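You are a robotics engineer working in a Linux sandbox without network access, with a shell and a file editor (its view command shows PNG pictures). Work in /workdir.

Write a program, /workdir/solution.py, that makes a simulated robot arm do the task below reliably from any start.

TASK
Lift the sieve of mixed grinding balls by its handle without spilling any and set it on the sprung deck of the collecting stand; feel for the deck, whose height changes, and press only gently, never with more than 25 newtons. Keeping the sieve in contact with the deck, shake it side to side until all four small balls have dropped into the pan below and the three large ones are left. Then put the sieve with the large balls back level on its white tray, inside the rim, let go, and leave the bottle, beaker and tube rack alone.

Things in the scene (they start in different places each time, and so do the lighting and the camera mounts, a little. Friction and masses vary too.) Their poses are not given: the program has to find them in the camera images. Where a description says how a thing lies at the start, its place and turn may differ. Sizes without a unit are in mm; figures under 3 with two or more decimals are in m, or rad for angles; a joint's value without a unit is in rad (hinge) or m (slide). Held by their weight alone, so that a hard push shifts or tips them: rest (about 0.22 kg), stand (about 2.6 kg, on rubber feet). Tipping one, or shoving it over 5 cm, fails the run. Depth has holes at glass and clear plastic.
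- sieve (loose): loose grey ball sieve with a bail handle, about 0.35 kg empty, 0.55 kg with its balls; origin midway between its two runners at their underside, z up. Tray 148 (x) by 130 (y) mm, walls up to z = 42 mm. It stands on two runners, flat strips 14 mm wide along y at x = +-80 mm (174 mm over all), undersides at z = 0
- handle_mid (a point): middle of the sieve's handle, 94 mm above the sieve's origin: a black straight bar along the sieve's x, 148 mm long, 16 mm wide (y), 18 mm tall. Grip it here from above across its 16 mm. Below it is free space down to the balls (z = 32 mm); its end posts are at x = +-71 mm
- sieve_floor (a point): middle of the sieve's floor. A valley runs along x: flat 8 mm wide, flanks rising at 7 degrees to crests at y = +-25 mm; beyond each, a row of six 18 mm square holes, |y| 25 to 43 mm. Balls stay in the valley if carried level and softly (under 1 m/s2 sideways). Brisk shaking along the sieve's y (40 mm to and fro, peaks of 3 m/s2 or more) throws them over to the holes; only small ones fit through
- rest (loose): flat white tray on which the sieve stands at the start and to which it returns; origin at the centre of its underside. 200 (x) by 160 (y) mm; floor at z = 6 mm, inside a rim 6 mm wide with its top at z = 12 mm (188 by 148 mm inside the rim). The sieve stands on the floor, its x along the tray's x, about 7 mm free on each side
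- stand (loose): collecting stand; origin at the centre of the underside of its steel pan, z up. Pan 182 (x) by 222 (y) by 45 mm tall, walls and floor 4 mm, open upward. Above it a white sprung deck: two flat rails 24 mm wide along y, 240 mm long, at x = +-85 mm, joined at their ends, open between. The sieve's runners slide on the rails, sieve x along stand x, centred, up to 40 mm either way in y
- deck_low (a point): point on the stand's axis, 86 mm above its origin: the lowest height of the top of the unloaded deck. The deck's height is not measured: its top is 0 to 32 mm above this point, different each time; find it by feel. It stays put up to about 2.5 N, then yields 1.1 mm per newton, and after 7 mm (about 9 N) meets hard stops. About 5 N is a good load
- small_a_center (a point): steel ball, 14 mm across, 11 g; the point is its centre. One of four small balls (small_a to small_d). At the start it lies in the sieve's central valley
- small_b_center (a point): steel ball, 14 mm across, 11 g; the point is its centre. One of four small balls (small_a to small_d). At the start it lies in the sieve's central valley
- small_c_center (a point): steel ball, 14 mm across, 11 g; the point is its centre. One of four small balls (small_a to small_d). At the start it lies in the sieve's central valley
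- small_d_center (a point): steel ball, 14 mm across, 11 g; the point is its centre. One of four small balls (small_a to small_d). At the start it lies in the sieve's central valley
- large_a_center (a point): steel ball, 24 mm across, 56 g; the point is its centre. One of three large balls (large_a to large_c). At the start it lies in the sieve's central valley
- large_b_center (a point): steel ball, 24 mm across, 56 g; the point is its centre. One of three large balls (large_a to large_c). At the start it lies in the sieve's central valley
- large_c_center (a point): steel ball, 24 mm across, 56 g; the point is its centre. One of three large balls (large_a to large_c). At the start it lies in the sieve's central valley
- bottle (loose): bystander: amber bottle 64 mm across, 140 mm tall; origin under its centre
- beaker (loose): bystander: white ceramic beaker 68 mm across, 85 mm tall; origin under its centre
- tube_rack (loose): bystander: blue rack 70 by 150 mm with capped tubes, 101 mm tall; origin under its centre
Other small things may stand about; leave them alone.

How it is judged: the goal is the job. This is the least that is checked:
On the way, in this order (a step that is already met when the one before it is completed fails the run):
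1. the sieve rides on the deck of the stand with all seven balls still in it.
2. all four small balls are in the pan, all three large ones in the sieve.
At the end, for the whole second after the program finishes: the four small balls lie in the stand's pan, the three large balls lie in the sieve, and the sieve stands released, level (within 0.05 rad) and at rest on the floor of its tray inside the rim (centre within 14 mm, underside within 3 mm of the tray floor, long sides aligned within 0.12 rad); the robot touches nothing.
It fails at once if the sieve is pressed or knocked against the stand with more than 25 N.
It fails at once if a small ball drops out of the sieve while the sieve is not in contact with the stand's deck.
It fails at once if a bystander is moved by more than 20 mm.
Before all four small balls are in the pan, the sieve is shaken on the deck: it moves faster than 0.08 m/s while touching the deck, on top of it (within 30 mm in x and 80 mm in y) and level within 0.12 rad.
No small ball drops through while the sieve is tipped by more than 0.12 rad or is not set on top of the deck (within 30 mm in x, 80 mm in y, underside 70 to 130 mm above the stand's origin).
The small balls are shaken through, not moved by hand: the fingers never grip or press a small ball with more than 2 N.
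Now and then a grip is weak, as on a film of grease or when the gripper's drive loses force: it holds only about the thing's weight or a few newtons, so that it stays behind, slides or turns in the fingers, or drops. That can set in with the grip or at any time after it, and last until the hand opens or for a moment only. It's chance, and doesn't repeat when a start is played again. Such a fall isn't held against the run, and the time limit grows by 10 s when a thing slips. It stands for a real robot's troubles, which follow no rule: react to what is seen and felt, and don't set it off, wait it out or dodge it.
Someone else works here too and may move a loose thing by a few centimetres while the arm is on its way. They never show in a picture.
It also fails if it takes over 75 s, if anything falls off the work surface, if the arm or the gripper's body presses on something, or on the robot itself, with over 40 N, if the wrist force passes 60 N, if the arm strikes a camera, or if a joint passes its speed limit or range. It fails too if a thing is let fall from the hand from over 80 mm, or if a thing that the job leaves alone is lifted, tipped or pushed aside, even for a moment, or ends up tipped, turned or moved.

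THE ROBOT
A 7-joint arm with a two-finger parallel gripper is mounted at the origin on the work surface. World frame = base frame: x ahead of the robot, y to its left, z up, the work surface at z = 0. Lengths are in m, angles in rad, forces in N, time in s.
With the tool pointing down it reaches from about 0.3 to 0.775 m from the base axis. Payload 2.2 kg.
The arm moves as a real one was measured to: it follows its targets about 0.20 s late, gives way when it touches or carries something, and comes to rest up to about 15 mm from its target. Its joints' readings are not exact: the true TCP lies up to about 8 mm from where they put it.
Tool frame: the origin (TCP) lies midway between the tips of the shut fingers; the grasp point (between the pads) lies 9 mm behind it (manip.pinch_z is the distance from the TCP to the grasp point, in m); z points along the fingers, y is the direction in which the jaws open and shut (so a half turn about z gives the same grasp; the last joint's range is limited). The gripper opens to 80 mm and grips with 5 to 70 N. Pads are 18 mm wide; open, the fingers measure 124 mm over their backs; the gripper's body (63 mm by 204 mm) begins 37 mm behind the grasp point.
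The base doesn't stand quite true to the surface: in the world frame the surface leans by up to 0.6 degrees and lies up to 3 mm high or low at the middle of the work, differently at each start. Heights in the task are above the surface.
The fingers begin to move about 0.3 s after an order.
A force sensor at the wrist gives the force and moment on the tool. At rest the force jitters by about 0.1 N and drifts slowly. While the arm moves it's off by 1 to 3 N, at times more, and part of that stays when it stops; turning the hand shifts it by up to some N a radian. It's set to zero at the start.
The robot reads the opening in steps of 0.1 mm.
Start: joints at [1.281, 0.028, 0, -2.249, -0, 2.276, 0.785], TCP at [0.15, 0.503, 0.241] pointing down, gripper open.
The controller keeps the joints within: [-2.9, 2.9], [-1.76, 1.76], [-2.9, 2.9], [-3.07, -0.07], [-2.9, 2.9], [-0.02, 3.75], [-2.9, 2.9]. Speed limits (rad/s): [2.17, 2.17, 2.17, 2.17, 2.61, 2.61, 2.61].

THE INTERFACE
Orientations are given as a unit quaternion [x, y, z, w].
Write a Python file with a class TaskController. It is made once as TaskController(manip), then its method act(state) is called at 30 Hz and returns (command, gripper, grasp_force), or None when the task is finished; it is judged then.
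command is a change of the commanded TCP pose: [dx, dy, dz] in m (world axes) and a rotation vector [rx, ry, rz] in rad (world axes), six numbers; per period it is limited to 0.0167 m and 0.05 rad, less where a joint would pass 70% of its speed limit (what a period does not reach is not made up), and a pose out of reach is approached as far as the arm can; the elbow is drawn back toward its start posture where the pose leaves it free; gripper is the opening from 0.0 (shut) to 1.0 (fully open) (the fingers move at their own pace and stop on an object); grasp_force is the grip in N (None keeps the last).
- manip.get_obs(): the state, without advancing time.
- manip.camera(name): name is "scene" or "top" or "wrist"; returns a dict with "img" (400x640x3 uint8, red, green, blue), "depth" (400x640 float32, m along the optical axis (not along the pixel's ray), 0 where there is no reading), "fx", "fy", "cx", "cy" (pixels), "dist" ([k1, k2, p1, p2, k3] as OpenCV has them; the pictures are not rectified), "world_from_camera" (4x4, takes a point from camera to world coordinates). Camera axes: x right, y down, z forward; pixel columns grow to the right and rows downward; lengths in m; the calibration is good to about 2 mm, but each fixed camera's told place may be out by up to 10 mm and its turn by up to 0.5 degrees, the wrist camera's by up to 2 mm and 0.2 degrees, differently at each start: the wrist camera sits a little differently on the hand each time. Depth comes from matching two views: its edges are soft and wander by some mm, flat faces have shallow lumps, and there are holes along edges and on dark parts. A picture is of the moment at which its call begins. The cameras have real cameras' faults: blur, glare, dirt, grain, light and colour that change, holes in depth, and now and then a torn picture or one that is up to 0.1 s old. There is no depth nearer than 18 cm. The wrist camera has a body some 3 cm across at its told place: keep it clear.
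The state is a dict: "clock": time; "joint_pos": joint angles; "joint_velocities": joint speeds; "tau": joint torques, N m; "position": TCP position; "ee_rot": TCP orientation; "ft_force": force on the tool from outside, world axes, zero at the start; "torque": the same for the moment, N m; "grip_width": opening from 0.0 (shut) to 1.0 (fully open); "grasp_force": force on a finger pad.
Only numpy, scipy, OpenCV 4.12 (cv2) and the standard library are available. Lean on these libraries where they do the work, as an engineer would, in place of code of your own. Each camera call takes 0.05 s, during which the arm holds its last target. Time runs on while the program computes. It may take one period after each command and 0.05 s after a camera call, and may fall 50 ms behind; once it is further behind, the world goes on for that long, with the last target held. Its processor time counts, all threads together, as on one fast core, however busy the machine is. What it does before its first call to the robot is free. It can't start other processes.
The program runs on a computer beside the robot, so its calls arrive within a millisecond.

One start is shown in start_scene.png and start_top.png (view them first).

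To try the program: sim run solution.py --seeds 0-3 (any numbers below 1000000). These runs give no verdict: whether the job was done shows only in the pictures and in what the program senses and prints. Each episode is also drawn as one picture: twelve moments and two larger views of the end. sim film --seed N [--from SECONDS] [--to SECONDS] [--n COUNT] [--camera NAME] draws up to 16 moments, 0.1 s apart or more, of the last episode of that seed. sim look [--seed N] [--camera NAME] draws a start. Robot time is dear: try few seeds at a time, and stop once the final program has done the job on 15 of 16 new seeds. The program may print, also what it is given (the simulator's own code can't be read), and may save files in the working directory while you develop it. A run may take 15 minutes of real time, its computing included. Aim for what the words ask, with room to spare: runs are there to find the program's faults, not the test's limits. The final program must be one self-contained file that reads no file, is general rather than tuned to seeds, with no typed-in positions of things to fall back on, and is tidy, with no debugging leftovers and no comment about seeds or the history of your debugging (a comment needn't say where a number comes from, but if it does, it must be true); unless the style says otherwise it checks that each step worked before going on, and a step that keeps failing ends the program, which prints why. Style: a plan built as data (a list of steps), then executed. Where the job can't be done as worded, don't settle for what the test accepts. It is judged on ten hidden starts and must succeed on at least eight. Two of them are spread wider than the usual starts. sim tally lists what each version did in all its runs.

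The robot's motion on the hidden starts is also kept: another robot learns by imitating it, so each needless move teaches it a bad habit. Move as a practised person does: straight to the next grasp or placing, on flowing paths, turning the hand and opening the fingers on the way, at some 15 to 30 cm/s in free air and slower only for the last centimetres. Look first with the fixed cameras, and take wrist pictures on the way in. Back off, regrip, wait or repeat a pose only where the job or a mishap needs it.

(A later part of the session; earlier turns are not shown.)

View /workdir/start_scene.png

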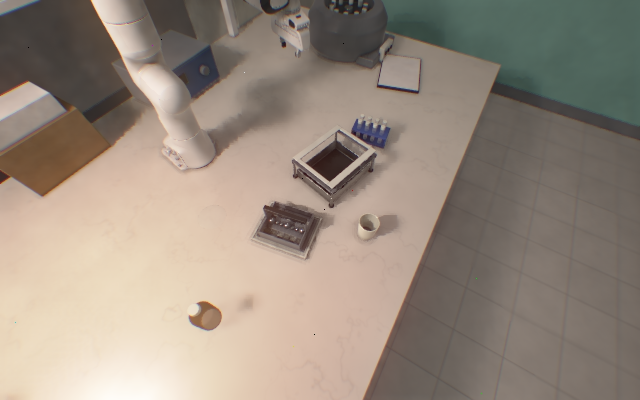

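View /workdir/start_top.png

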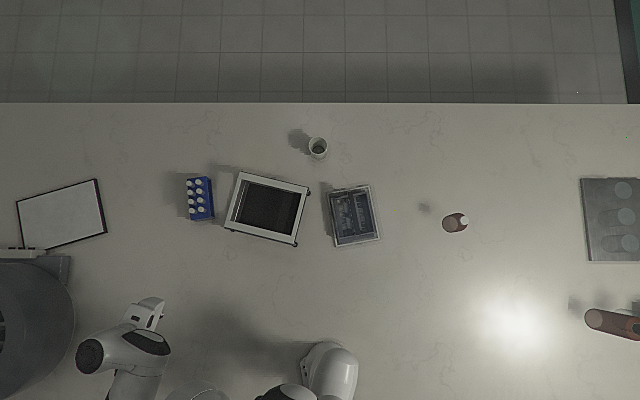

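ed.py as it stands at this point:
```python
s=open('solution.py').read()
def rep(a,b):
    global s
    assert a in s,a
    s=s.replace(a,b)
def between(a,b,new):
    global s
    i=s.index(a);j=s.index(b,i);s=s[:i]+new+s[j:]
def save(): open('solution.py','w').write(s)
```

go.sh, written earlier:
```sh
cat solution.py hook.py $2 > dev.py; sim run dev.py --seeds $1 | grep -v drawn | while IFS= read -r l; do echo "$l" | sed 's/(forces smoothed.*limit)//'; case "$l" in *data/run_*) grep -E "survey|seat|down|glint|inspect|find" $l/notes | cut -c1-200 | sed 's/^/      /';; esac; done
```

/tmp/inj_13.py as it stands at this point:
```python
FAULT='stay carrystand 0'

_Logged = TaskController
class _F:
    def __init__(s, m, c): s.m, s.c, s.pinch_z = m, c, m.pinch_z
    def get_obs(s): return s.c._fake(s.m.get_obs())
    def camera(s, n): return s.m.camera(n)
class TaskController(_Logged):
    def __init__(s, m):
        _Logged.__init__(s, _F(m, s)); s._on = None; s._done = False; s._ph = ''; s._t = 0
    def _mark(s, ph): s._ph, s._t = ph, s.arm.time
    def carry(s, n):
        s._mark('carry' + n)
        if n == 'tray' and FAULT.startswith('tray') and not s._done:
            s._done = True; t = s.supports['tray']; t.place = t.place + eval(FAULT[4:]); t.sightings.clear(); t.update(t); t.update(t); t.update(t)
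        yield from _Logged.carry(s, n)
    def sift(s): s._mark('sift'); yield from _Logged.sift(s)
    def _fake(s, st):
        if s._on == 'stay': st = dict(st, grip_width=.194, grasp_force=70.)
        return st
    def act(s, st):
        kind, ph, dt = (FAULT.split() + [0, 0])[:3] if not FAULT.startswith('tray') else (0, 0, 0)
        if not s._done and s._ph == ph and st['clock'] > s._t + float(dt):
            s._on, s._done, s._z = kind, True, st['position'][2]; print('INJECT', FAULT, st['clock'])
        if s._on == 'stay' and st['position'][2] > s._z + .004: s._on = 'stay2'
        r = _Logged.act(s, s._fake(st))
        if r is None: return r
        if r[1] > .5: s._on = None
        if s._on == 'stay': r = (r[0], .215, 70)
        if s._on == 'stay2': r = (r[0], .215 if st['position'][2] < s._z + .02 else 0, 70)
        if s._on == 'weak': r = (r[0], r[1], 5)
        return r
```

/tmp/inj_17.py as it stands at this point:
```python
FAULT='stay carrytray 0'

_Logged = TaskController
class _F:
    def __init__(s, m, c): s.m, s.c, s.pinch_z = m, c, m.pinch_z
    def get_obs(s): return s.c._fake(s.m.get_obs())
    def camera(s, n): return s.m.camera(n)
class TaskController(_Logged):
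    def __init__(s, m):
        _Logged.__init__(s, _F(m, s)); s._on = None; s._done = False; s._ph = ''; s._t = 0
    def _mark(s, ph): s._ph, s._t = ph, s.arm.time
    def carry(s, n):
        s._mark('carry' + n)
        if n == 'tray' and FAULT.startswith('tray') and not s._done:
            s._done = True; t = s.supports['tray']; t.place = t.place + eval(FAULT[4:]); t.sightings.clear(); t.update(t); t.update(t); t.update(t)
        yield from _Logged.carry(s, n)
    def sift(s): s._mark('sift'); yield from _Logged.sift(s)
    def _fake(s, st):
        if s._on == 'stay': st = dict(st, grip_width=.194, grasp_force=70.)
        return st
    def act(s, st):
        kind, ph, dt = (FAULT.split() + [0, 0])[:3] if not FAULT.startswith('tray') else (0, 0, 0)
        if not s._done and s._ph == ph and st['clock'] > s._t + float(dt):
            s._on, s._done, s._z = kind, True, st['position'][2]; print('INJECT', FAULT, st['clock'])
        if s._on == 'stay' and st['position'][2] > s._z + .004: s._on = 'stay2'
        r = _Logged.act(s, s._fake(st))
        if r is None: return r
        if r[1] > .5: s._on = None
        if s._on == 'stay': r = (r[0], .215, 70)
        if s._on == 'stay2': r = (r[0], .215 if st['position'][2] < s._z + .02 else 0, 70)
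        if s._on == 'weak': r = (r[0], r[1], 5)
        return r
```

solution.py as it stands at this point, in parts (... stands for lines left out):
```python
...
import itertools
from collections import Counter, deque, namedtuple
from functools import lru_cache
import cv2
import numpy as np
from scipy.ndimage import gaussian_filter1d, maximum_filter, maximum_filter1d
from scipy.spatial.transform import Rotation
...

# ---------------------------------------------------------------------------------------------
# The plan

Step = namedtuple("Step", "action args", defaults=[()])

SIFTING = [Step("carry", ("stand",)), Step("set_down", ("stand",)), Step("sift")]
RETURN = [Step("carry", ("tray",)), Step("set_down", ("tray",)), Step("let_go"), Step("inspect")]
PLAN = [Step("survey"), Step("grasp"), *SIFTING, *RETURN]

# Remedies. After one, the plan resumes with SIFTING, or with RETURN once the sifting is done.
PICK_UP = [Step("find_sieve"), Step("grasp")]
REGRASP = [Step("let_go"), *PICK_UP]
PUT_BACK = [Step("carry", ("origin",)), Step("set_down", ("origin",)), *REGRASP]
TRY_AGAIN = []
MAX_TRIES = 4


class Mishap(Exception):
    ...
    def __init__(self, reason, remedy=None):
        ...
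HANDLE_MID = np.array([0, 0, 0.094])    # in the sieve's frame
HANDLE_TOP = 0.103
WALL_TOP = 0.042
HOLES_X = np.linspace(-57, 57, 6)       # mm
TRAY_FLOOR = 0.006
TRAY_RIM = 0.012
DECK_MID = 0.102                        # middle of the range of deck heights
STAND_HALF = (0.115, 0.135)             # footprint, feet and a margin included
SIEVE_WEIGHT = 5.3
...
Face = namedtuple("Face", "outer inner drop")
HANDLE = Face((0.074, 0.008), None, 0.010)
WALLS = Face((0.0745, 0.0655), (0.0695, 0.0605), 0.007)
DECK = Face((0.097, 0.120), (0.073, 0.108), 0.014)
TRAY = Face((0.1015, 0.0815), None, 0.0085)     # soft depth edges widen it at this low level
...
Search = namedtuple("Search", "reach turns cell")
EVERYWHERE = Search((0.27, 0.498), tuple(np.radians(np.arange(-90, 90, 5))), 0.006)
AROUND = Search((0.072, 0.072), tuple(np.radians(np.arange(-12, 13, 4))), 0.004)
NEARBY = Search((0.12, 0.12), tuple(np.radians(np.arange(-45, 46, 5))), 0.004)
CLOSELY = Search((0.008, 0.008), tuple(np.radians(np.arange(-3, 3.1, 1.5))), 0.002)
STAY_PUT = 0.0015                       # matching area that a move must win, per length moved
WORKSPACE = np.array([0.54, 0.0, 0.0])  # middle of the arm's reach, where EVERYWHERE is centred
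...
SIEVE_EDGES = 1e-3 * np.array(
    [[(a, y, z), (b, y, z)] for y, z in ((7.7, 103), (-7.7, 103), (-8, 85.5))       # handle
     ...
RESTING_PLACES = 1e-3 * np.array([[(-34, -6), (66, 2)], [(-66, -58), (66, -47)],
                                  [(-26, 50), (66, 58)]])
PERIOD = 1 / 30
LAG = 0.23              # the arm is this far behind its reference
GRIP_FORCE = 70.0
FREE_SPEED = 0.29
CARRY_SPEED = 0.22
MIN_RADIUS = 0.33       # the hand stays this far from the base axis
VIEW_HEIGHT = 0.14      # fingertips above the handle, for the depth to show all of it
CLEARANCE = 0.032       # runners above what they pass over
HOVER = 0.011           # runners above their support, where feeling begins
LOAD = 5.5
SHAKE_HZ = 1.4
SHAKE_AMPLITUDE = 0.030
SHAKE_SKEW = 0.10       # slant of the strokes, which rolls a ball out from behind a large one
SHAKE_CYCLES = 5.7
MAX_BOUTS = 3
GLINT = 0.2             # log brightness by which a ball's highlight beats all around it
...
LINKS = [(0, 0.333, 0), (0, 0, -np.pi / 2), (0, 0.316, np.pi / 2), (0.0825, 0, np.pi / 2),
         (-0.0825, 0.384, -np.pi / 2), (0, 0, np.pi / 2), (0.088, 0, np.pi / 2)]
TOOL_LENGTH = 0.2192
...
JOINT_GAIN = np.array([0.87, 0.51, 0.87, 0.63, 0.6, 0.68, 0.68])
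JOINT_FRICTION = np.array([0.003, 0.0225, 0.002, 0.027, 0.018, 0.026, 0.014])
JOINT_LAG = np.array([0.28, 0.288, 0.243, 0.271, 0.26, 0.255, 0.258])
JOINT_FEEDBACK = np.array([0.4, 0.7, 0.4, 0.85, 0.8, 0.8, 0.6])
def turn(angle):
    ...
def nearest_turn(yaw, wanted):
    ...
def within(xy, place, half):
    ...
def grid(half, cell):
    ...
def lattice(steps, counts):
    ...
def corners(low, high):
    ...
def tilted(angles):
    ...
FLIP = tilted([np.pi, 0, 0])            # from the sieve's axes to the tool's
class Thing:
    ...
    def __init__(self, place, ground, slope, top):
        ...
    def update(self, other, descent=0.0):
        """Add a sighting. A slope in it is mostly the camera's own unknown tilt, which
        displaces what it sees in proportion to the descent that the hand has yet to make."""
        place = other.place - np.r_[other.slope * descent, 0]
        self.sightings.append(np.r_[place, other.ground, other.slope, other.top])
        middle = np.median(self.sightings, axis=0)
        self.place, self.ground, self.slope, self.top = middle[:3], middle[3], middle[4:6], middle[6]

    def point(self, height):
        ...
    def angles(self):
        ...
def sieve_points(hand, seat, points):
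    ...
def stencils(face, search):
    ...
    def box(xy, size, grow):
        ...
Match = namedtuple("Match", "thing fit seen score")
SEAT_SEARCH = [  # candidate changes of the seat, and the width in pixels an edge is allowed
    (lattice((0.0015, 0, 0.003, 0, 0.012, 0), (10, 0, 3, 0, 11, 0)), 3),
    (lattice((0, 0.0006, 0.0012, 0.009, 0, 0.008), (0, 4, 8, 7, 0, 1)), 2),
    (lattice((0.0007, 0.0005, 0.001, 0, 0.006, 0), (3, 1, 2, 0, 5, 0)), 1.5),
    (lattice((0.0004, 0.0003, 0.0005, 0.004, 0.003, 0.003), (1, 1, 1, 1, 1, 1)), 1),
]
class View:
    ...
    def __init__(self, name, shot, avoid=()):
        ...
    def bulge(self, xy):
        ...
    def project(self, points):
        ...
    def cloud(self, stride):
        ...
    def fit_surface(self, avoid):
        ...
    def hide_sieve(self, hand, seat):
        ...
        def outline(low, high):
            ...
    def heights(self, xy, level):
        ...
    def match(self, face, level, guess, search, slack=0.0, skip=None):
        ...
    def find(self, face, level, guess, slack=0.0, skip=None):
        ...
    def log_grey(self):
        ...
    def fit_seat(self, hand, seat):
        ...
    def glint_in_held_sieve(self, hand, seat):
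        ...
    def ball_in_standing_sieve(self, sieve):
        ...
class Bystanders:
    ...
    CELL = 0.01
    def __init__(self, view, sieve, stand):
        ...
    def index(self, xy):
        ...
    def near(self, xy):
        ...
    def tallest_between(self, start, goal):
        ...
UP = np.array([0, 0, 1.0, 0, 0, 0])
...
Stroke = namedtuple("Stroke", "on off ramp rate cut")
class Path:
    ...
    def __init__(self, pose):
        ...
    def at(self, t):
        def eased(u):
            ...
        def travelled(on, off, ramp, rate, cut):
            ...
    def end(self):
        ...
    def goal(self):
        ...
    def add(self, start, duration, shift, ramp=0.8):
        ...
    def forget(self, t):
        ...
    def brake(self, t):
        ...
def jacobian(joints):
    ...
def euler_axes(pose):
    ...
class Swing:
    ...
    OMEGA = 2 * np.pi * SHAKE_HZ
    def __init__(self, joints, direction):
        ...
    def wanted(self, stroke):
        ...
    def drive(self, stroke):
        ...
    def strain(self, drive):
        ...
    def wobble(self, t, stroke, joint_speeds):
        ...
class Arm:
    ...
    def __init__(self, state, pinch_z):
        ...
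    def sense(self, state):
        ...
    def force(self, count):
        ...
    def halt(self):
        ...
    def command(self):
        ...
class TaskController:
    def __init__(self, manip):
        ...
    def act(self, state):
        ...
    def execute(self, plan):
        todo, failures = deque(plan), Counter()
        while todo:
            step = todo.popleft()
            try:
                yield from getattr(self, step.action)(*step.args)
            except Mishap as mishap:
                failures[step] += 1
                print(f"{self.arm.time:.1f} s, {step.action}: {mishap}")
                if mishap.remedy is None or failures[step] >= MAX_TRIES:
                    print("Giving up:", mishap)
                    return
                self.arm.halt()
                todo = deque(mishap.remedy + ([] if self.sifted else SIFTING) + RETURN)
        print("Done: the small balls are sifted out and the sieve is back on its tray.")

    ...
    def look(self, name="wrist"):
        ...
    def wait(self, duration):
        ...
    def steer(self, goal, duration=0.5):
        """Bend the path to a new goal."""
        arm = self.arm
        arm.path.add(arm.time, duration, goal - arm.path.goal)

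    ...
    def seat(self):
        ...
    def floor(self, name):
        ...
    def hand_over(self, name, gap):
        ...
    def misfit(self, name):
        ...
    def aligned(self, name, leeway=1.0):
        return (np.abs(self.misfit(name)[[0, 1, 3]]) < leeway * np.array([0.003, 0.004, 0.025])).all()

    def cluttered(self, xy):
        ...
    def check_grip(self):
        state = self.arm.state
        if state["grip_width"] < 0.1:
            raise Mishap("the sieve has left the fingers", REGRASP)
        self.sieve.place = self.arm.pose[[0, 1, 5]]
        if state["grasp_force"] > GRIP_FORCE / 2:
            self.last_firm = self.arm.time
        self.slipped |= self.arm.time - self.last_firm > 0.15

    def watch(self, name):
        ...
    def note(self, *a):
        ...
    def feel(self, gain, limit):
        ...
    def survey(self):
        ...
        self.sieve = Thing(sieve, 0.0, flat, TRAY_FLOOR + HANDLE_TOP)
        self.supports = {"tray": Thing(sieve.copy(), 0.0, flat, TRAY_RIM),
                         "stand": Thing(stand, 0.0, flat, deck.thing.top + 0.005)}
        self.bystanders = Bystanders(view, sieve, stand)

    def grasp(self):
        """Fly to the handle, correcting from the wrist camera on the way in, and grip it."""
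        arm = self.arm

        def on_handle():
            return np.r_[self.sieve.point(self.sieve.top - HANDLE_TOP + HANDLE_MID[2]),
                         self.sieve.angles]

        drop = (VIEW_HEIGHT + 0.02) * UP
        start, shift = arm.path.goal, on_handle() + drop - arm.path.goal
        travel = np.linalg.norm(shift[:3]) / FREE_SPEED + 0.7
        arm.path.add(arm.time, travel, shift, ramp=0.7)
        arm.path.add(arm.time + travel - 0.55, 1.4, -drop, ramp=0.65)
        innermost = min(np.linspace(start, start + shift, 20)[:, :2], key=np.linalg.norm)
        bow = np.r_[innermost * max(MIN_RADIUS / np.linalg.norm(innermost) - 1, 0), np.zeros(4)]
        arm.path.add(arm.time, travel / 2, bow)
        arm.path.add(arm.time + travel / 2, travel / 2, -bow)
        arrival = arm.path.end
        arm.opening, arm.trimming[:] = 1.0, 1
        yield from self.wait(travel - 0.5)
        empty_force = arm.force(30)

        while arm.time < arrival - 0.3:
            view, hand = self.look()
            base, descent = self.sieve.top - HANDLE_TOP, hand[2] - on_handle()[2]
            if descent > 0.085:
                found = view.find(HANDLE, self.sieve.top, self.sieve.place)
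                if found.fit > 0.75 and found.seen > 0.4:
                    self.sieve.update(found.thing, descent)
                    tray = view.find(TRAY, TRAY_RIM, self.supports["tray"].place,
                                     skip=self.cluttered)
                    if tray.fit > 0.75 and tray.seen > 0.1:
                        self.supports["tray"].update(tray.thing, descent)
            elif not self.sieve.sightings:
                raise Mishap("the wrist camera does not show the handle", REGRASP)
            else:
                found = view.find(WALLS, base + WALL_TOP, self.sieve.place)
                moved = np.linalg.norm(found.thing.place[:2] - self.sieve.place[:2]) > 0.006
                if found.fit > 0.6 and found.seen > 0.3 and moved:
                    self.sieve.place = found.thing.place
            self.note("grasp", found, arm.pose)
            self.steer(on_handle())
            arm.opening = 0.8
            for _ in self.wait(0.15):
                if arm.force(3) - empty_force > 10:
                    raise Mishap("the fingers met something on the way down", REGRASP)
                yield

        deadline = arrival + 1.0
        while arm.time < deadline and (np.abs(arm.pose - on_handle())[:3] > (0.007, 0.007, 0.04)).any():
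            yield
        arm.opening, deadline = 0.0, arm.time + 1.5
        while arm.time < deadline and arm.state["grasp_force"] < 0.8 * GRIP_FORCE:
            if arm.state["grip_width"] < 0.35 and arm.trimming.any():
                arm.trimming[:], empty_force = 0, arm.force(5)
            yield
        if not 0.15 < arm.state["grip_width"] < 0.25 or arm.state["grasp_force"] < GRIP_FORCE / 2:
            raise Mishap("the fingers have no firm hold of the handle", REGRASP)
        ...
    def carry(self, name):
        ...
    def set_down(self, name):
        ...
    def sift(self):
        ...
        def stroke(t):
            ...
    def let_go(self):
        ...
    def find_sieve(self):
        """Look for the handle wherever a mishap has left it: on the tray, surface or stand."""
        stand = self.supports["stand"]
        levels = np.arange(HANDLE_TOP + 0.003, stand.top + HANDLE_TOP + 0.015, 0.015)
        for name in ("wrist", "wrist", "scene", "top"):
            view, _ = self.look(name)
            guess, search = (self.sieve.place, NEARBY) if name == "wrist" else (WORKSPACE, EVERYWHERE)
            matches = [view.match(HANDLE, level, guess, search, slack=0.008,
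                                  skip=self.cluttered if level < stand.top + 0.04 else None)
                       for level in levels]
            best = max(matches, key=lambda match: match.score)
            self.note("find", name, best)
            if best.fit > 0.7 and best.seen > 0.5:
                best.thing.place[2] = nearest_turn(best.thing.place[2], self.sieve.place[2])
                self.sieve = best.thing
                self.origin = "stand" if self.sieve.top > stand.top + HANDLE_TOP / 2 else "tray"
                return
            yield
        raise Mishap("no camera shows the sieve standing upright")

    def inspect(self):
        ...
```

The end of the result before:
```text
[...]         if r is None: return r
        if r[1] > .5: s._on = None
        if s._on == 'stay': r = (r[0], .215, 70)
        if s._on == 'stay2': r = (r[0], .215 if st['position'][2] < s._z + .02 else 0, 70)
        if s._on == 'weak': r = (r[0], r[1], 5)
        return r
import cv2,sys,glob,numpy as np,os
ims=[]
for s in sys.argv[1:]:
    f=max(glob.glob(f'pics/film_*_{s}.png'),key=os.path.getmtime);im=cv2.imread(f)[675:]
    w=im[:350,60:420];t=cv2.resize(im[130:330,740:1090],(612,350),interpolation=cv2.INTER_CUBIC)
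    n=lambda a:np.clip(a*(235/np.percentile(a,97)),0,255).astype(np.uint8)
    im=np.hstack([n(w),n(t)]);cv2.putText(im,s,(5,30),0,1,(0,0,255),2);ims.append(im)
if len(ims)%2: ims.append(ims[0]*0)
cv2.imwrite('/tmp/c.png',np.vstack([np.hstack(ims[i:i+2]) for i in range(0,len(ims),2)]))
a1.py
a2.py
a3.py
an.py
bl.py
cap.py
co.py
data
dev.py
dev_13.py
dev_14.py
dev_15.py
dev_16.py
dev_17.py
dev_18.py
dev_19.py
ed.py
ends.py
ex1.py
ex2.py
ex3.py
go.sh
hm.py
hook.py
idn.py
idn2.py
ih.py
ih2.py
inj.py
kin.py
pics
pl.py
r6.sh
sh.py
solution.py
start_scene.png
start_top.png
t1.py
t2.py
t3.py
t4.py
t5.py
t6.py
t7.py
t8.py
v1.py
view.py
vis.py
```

```bash
cd /workdir && cat -n solution.py | sed -n 1000,1030p; sim tally | tail -40
```

```text
  1000	            ball = handle.fit > 0.7 and view.ball_in_standing_sieve(sieve)
  1001	            self.note("inspect", found, handle, off, ball)
  1002	            if seated and not ball:
  1003	                return
  1004	            yield
  1005	        self.sifted = not ball
  1006	        raise Mishap("a small ball is still in the sieve" if ball
  1007	                     else "the sieve does not stand in its tray", PICK_UP)
versions 1-7: 26 runs
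version 8, ex3.py: 1 runs, on seeds 0; peak wrist force 3 N, highest fall 0 mm, largest shift of a thing to be left alone 0 mm
version 9, dev.py: 3 runs, on seeds 1,3,5; peak wrist force 12 N, highest fall 94 mm, largest shift of a thing to be left alone 0 mm
version 10, dev.py: 3 runs, on seeds 3,5-6; peak wrist force 8 N, highest fall 97 mm, largest shift of a thing to be left alone 0 mm
version 11, dev.py: 6 runs, on seeds 7-12; peak wrist force 8 N, highest fall 98 mm, largest shift of a thing to be left alone 0 mm
version 12, dev_13.py: 1 runs, on seeds 13; peak wrist force 8 N, highest fall 73 mm, largest shift of a thing to be left alone 0 mm
version 13, dev_14.py: 1 runs, on seeds 14; peak wrist force 8 N, highest fall 88 mm, largest shift of a thing to be left alone 0 mm
version 14, dev_15.py: 1 runs, on seeds 15; peak wrist force 8 N, highest fall 72 mm, largest shift of a thing to be left alone 0 mm
version 15, dev_16.py: 1 runs, on seeds 16; peak wrist force 8 N, highest fall 102 mm, largest shift of a thing to be left alone 0 mm
version 16, dev_17.py: 1 runs, on seeds 17; peak wrist force 8 N, highest fall 53 mm, largest shift of a thing to be left alone 0 mm
version 17, dev_15.py: 1 runs, on seeds 15; peak wrist force 15 N, highest fall 69 mm, largest shift of a thing to be left alone 0 mm
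version 18, dev_18.py: 1 runs, on seeds 18; peak wrist force 7 N, highest fall 74 mm, largest shift of a thing to be left alone 0 mm
version 19, dev_19.py: 1 runs, on seeds 19; peak wrist force 7 N, highest fall 86 mm, largest shift of a thing to be left alone 0 mm
The program as it stands hasn't run.
```

```bash
cd /workdir && cp solution.py sol_bak1.py && cat > e1.py <<'EOF'
from ed import *
import ed
rep('''# Remedies. After one, the plan resumes with SIFTING, or with RETURN once the sifting is done.
''','''# Remedies. After one, the plan resumes with SIFTING, or with RETURN once the sifting is done;
# LEAVE ends it instead.
''')
rep('''RETURN = [Step("carry", ("tray",)), Step("set_down", ("tray",)), Step("let_go"), Step("inspect")]
''','''LEAVE = [Step("let_go"), Step("inspect")]
RETURN = [Step("carry", ("tray",)), Step("set_down", ("tray",)), *LEAVE]
''')
rep('''                todo = deque(mishap.remedy + ([] if self.sifted else SIFTING) + RETURN)
        print("Done: the small balls are sifted out and the sieve is back on its tray.")''',
'''                todo = deque(mishap.remedy)
                if mishap.remedy is not LEAVE:
                    todo.extend(RETURN if self.sifted else SIFTING + RETURN)
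        print("Done: the sieve is back in its tray and no small ball shows in it.")''')
rep('''            raise Mishap("the sieve has left the fingers", REGRASP)
''','''            home = self.sifted and self.aligned("tray", 3)
            raise Mishap("the sieve has left the fingers", LEAVE if home else REGRASP)
''')
rep('''                arm.trimming[:], empty_force = 0, arm.force(5)
''','''                arm.trimming[:], empty_force, deadline = 0, arm.force(5), arm.time + 0.7
''')
rep('''        deadline = arrival + 1.0
        while arm.time < deadline and (np.abs(arm.pose - on_handle())[:3] > (0.007, 0.007, 0.04)).any():
            yield
''','''        if not tray.sightings:      # it is under the sieve, at least to within the rim's play
            tray.update(Thing(self.sieve.place, self.sieve.ground, self.sieve.slope, TRAY_RIM))

        deadline, near = arrival + 1.0, (0.007, 0.007, 0.04)
        while arm.time < deadline and (np.abs(arm.pose - on_handle())[:3] > near).any():
            yield
''')
rep('''        arm = self.arm

        def on_handle():''','''        arm, tray = self.arm, self.supports["tray"]

        def on_handle():''')
rep('''                    tray = view.find(TRAY, TRAY_RIM, self.supports["tray"].place,
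                                     skip=self.cluttered)
                    if tray.fit > 0.75 and tray.seen > 0.1:
                        self.supports["tray"].update(tray.thing, descent)
''','''                    rim = view.find(TRAY, TRAY_RIM, tray.place, skip=self.cluttered)
                    if rim.fit > 0.75 and rim.seen > 0.1:
                        tray.update(rim.thing, descent)
''')
rep('''        self.place, self.ground, self.slope, self.top = middle[:3], middle[3], middle[4:6], middle[6]
''','''        self.place, self.slope = middle[:3], middle[4:6]
        self.ground, self.top = middle[3], middle[6]
''')
rep('''        return (np.abs(self.misfit(name)[[0, 1, 3]]) < leeway * np.array([0.003, 0.004, 0.025])).all()
''','''        return (np.abs(self.misfit(name)[[0, 1, 3]]) / leeway < (0.003, 0.004, 0.025)).all()
''')
rep('''            guess, search = (self.sieve.place, NEARBY) if name == "wrist" else (WORKSPACE, EVERYWHERE)
''','''            search = NEARBY if name == "wrist" else EVERYWHERE
            guess = self.sieve.place if name == "wrist" else WORKSPACE
''')
save()
EOF
python3 e1.py; awk 'length>100{print FILENAME": "FNR}' solution.py
python3 - <<'EOF'
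import pickle,glob,os,numpy as np
for f in sorted(glob.glob('/workdir/data/run_*'),key=os.path.getmtime)[-8:]:
    L=pickle.load(open(f+'/log.pkl','rb'))
    t=np.array([l['clock'] for l in L]);w=np.array([l['grip_width'] for l in L]);g=np.array([l['grasp_force'] for l in L])
    i=np.argmax(w<.35);j=np.argmax(g>56);print(f,round(t[j]-t[i],2))
EOF
```

```text
solution.py: 908
/workdir/data/run_194786_851 0.13
/workdir/data/run_195455_729 0.13
/workdir/data/run_195998_665 0.13
/workdir/data/run_196527_77 0.13
/workdir/data/run_198023_744 0.13
/workdir/data/run_198655_558 0.13
/workdir/data/run_199173_843 0.13
/workdir/data/run_200015_189 0.13
```

```bash
cd /workdir && sed -i 's/arm.force(5), arm.time + 0.7/arm.force(5), arm.time + 0.4/' solution.py && bash go.sh 20
t(){ echo "FAULT='$2'" | cat - inj.py > /tmp/inj_$1.py; cat solution.py hook.py /tmp/inj_$1.py > dev_$1.py; sim run dev_$1.py --seeds $1 | grep -v drawn; }
t 21 "stay carrystand 0"; t 22 "stay carrytray 0"
```

```text
seed 20: ran (22.56 s, 0.11 s of it while the program computed)
  peaks : {'wrist_N': 6.82, 'joint_speed': 0.3}; upsets: ['stand was moved 26 mm at 7.1 s']
  printed:
    Done: the sieve is back in its tray and no small ball shows in it.
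    /workdir/data/run_204682_100
      0.05 survey <[510 67 257] top 104.4 fit 0.93 seen 0.77> <[394 -274 -14.9] top 97.1 fit 0.84 seen 0.79>
      5.12 seat [-2.3 0.0 2.2 0.0 0.3 0.0] [-2.3 -1.2 -0.8 0.0 0.3 8.0] [-2.3 -1.2 -0.8 0.0 0.3 8.0]
      9.43 down [-3.5 -1.5 -5.0 -5.3] [80 217 115] -4.69 [98]
      14.09 glint [np.float32(0.05364132), np.float32(0.060436726)]
      19.39 down [0.6 0.5 -3.7 -1.0] [367 234 93] -4.21 [-0.3]
      21.21 inspect <[401 -275 48] top 15.1 fit 0.92 seen 0.56> <[400 -274 37] top 108.3 fit 0.99 seen 0.83> [-0.3 1.0 -10.4 -0.7] False
1 run
seed 21: ran (27.83 s, 0.13 s of it while the program computed)
  peaks (forces smoothed over 0.04 s; joint_speed as a share of its limit): {'wrist_N': 7.69, 'joint_speed': 0.25}
  printed:
    INJECT stay carrystand 0 4.25
    5.0 s, carry: the sieve slips in the fingers
    5.3 s, carry: the sieve has left the fingers
    Done: the sieve is back in its tray and no small ball shows in it.
    /workdir/data/run_205572_194
1 run
seed 22: ran (33.0 s, 0.13 s of it while the program computed)
  peaks (forces smoothed over 0.04 s; joint_speed as a share of its limit): {'wrist_N': 7.91, 'joint_speed': 0.29}
  printed:
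    INJECT stay carrytray 0 14.5917
    15.3 s, carry: the sieve slips in the fingers
    15.8 s, carry: the sieve has left the fingers
    20.4 s, carry: the sieve slips in the fingers
    Done: the sieve is back in its tray and no small ball shows in it.
    /workdir/data/run_206451_15
1 run
```

```bash
cd /workdir && awk '$1>14' data/run_206451_15/notes | cut -c1-220; cat an.py | head -50
```

```text
14.51 watch [-2.9 -1.2 0.1 4.0 -15.9 0.0] 0.59 <[598 274 192] top 103.2 fit 0.67 seen 0.25> [-3.5 -4.1 -2.5 9.1]
14.56 watch [-3.0 -1.2 0.4 4.0 -15.9 0.0] 0.58 <[596 273 191] top 103.2 fit 0.77 seen 0.25> [-3.5 -4.1 -1.7 9.8]
14.56 glint [np.float32(0.060484648), np.float32(0.06075263)]
14.81 watch [-1.9 -1.5 0.7 8.0 -6.9 3.0] 0.58 None [-0.9 319 95 102]
15.06 watch [-2.2 -2.1 0.3 4.0 -0.9 8.0] 0.60 None [1.0 320 97 103]
15.31 watch [-4.4 -2.4 -8.6 22 2.1 8.0] 0.55 None [3.2 320 117 106]
17.62 find wrist <[599 265 197] top 206.1 fit 0.95 seen 0.79>
18.11 grasp <[597 267 199] top 205.9 fit 0.99 seen 0.80> [604 214 348 2.9 -3.8 172]
18.32 grasp <[596 267 195] top 205.9 fit 0.99 seen 0.83> [601 235 352 8.5 -10.8 197]
18.54 grasp <[597 269 202] top 206.0 fit 0.99 seen 0.85> [595 261 344 7.9 -2.3 207]
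18.76 grasp <[597 269 200] top 205.9 fit 0.98 seen 0.83> [597 270 313 0.3 -9.2 208]
18.98 grasp <[598 270 202] top 144.1 fit 0.59 seen 0.80> [595 268 260 -3.2 -3.7 208]
20.11 seat [-1.0 0.0 0.8 0.0 -1.1 0.0] [-1.8 -1.2 -0.5 4.0 -4.1 0.0] [-1.8 -1.2 -0.5 4.0 -4.1 3.0]
20.36 watch [-1.8 -1.2 -0.4 4.0 -4.1 0.0] 0.60 None [-6.0 315 94 99]
20.39 down [-2.0 -4.7 -1.6 11.6] [146 -2.3 45] -5.31 [96]
22.18 find wrist <[595 267 211] top 205.8 fit 0.98 seen 0.80>
22.56 grasp <[597 266 198] top 205.8 fit 0.99 seen 0.86> [602 236 347 -4.9 -2.7 197]
22.77 grasp <[598 266 197] top 205.9 fit 0.99 seen 0.78> [599 247 350 -1.5 -8.3 213]
22.99 grasp <[598 267 199] top 205.8 fit 0.99 seen 0.88> [594 262 346 -0.6 -4.8 217]
23.21 grasp <[597 267 198] top 205.9 fit 1.00 seen 0.85> [596 269 316 1.0 -10.6 208]
23.43 grasp <[598 268 204] top 143.9 fit 0.55 seen 0.82> [595 268 262 -0.1 -3.8 205]
24.56 seat [-0.3 0.0 0.7 0.0 -0.8 0.0] [-1.1 -1.5 -0.6 4.0 -6.8 8.0] [-1.1 -1.5 -0.6 4.0 -6.8 8.0]
24.81 watch [-1.9 -1.2 -1.2 0.0 -15.8 3.0] 0.59 None [-4.8 313 94 103]
25.06 watch [-2.2 -1.2 -1.2 4.0 -22 0.0] 0.58 None [-4.9 313 97 98]
25.31 watch [-1.1 -1.5 -0.7 4.0 -3.8 8.0] 0.57 None [-6.0 312 112 96]
25.56 watch [-1.1 -1.2 -0.5 4.0 -0.8 3.0] 0.58 None [-3.3 301 129 81]
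25.81 watch [-1.1 -1.2 -1.2 8.0 -3.8 5.0] 0.64 None [-0.0 263 123 74]
26.06 watch [-1.1 -1.2 -1.3 4.0 -3.8 8.0] 0.66 <[633 -46 112] top 6.5 fit 0.86 seen 0.90> [4.3 205 123 51]
26.31 watch [-1.1 -1.5 -0.7 8.0 -3.8 8.0] 0.68 <[632 -49 111] top 6.7 fit 0.94 seen 0.78> [2.5 154 126 36]
26.56 watch [-1.1 -0.9 -1.2 3.0 -6.8 3.0] 0.66 <[630 -49 106] top 6.8 fit 0.93 seen 0.50> [2.3 99 125 26]
26.81 watch [-1.1 -1.5 -0.7 8.0 -3.8 8.0] 0.68 <[629 -50 105] top 10.3 fit 0.94 seen 0.17> [-1.0 44 126 9.2]
27.06 watch [-1.1 -1.2 -0.8 4.0 -3.8 3.0] 0.69 <[628 -50 104] top 10.4 fit 0.94 seen 0.08> [-3.9 10.2 127 -9.6]
27.31 watch [-1.1 -1.2 -0.8 4.0 -3.8 5.0] 0.70 <[627 -50 107] top 10.2 fit 0.95 seen 0.07> [-2.2 1.4 121 -10.2]
27.56 watch [-1.1 -1.5 -0.8 8.0 -6.8 8.0] 0.69 <[627 -49 110] top 11.1 fit 0.89 seen 0.07> [1.1 1.6 85 -7.7]
27.81 watch [-1.1 -1.2 -0.8 4.0 -3.8 5.0] 0.70 None [-1.6 0.6 39 -6.6]
28.06 watch [-1.1 -1.5 -0.8 8.0 -6.8 8.0] 0.62 None [-1.2 0.2 15.9 -3.0]
28.31 watch [-1.2 -1.2 -0.9 4.0 -6.8 3.0] 0.63 None [-1.2 1.0 10.8 -5.4]
29.77 down [0.7 0.4 -1.8 4.2] [166 238 -18.5] -4.92 [-0.6]
31.62 inspect <[627 -52 105] top 15.4 fit 0.91 seen 0.56> <[628 -51 104] top 109.0 fit 1.00 seen 0.75> [0.9 1.0 -1.3 -0.0] False
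import pickle,glob,sys;from pl import *
from scipy.spatial.transform import Rotation as R
def load(d):
    d=glob.glob(f'data/run_{d}*')[0]
    return pickle.load(open(d+'/log.pkl','rb')),[pickle.load(open(f,'rb')) for f in sorted(glob.glob(d+'/p*.pkl'))]
def sheet(ims,fn,n=4,f=.75):
    ims=[cv2.resize(i,None,fx=f,fy=f,interpolation=cv2.INTER_AREA) for i in ims]
    while len(ims)%n: ims.append(ims[0]*0)
    cv2.imwrite(fn,np.vstack([np.hstack(ims[i:i+n]) for i in range(0,len(ims),n)]))
def lab(im,t): im=np.ascontiguousarray(im);cv2.putText(im,str(t),(5,22),0,.8,(0,255,255),2);return im
def bright(c):
    im=c['img'][:,:,::-1].astype(float);return np.clip(im*230/np.percentile(im,97),0,255).astype(np.uint8)
def plots(log,fn,a=0,b=99):
    log=[l for l in log if a<=l['clock']<=b]
    g=lambda k:np.array([l[k] for l in log]);t=g('clock');p=g('position')
    Rr=R.from_quat(g('ee_rot'));z=Rr.apply([0,0,1])
    plot([('xy',t,p[:,:2]-p[:,:2].mean(0)),('z',t,p[:,2]),('speed',t,np.linalg.norm(np.gradient(p,t,axis=0),axis=1)),('tilt',t,z[:,:2]),('F',t,g('ft_force')),('T tool',t,Rr.inv().apply(g('torque'))),('grip',t,np.c_[np.minimum(g('grip_width')*80,25),g('grasp_force')/3])],fn,Hh=190)
if __name__=='__main__':
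    log,pics=load(sys.argv[1]);a,b=map(float,sys.argv[2:4]) if len(sys.argv)>2 else (0,99)
    w=[lab(bright(c),round(o['clock'],1)) for n,o,c in pics if n=='wrist' and a<=o['clock']<=b]
    sheet(w,'/tmp/a.png',6 if len(w)>16 else 4,.5 if len(w)>16 else .7);plots(log,'/tmp/b.png',a,b)
```

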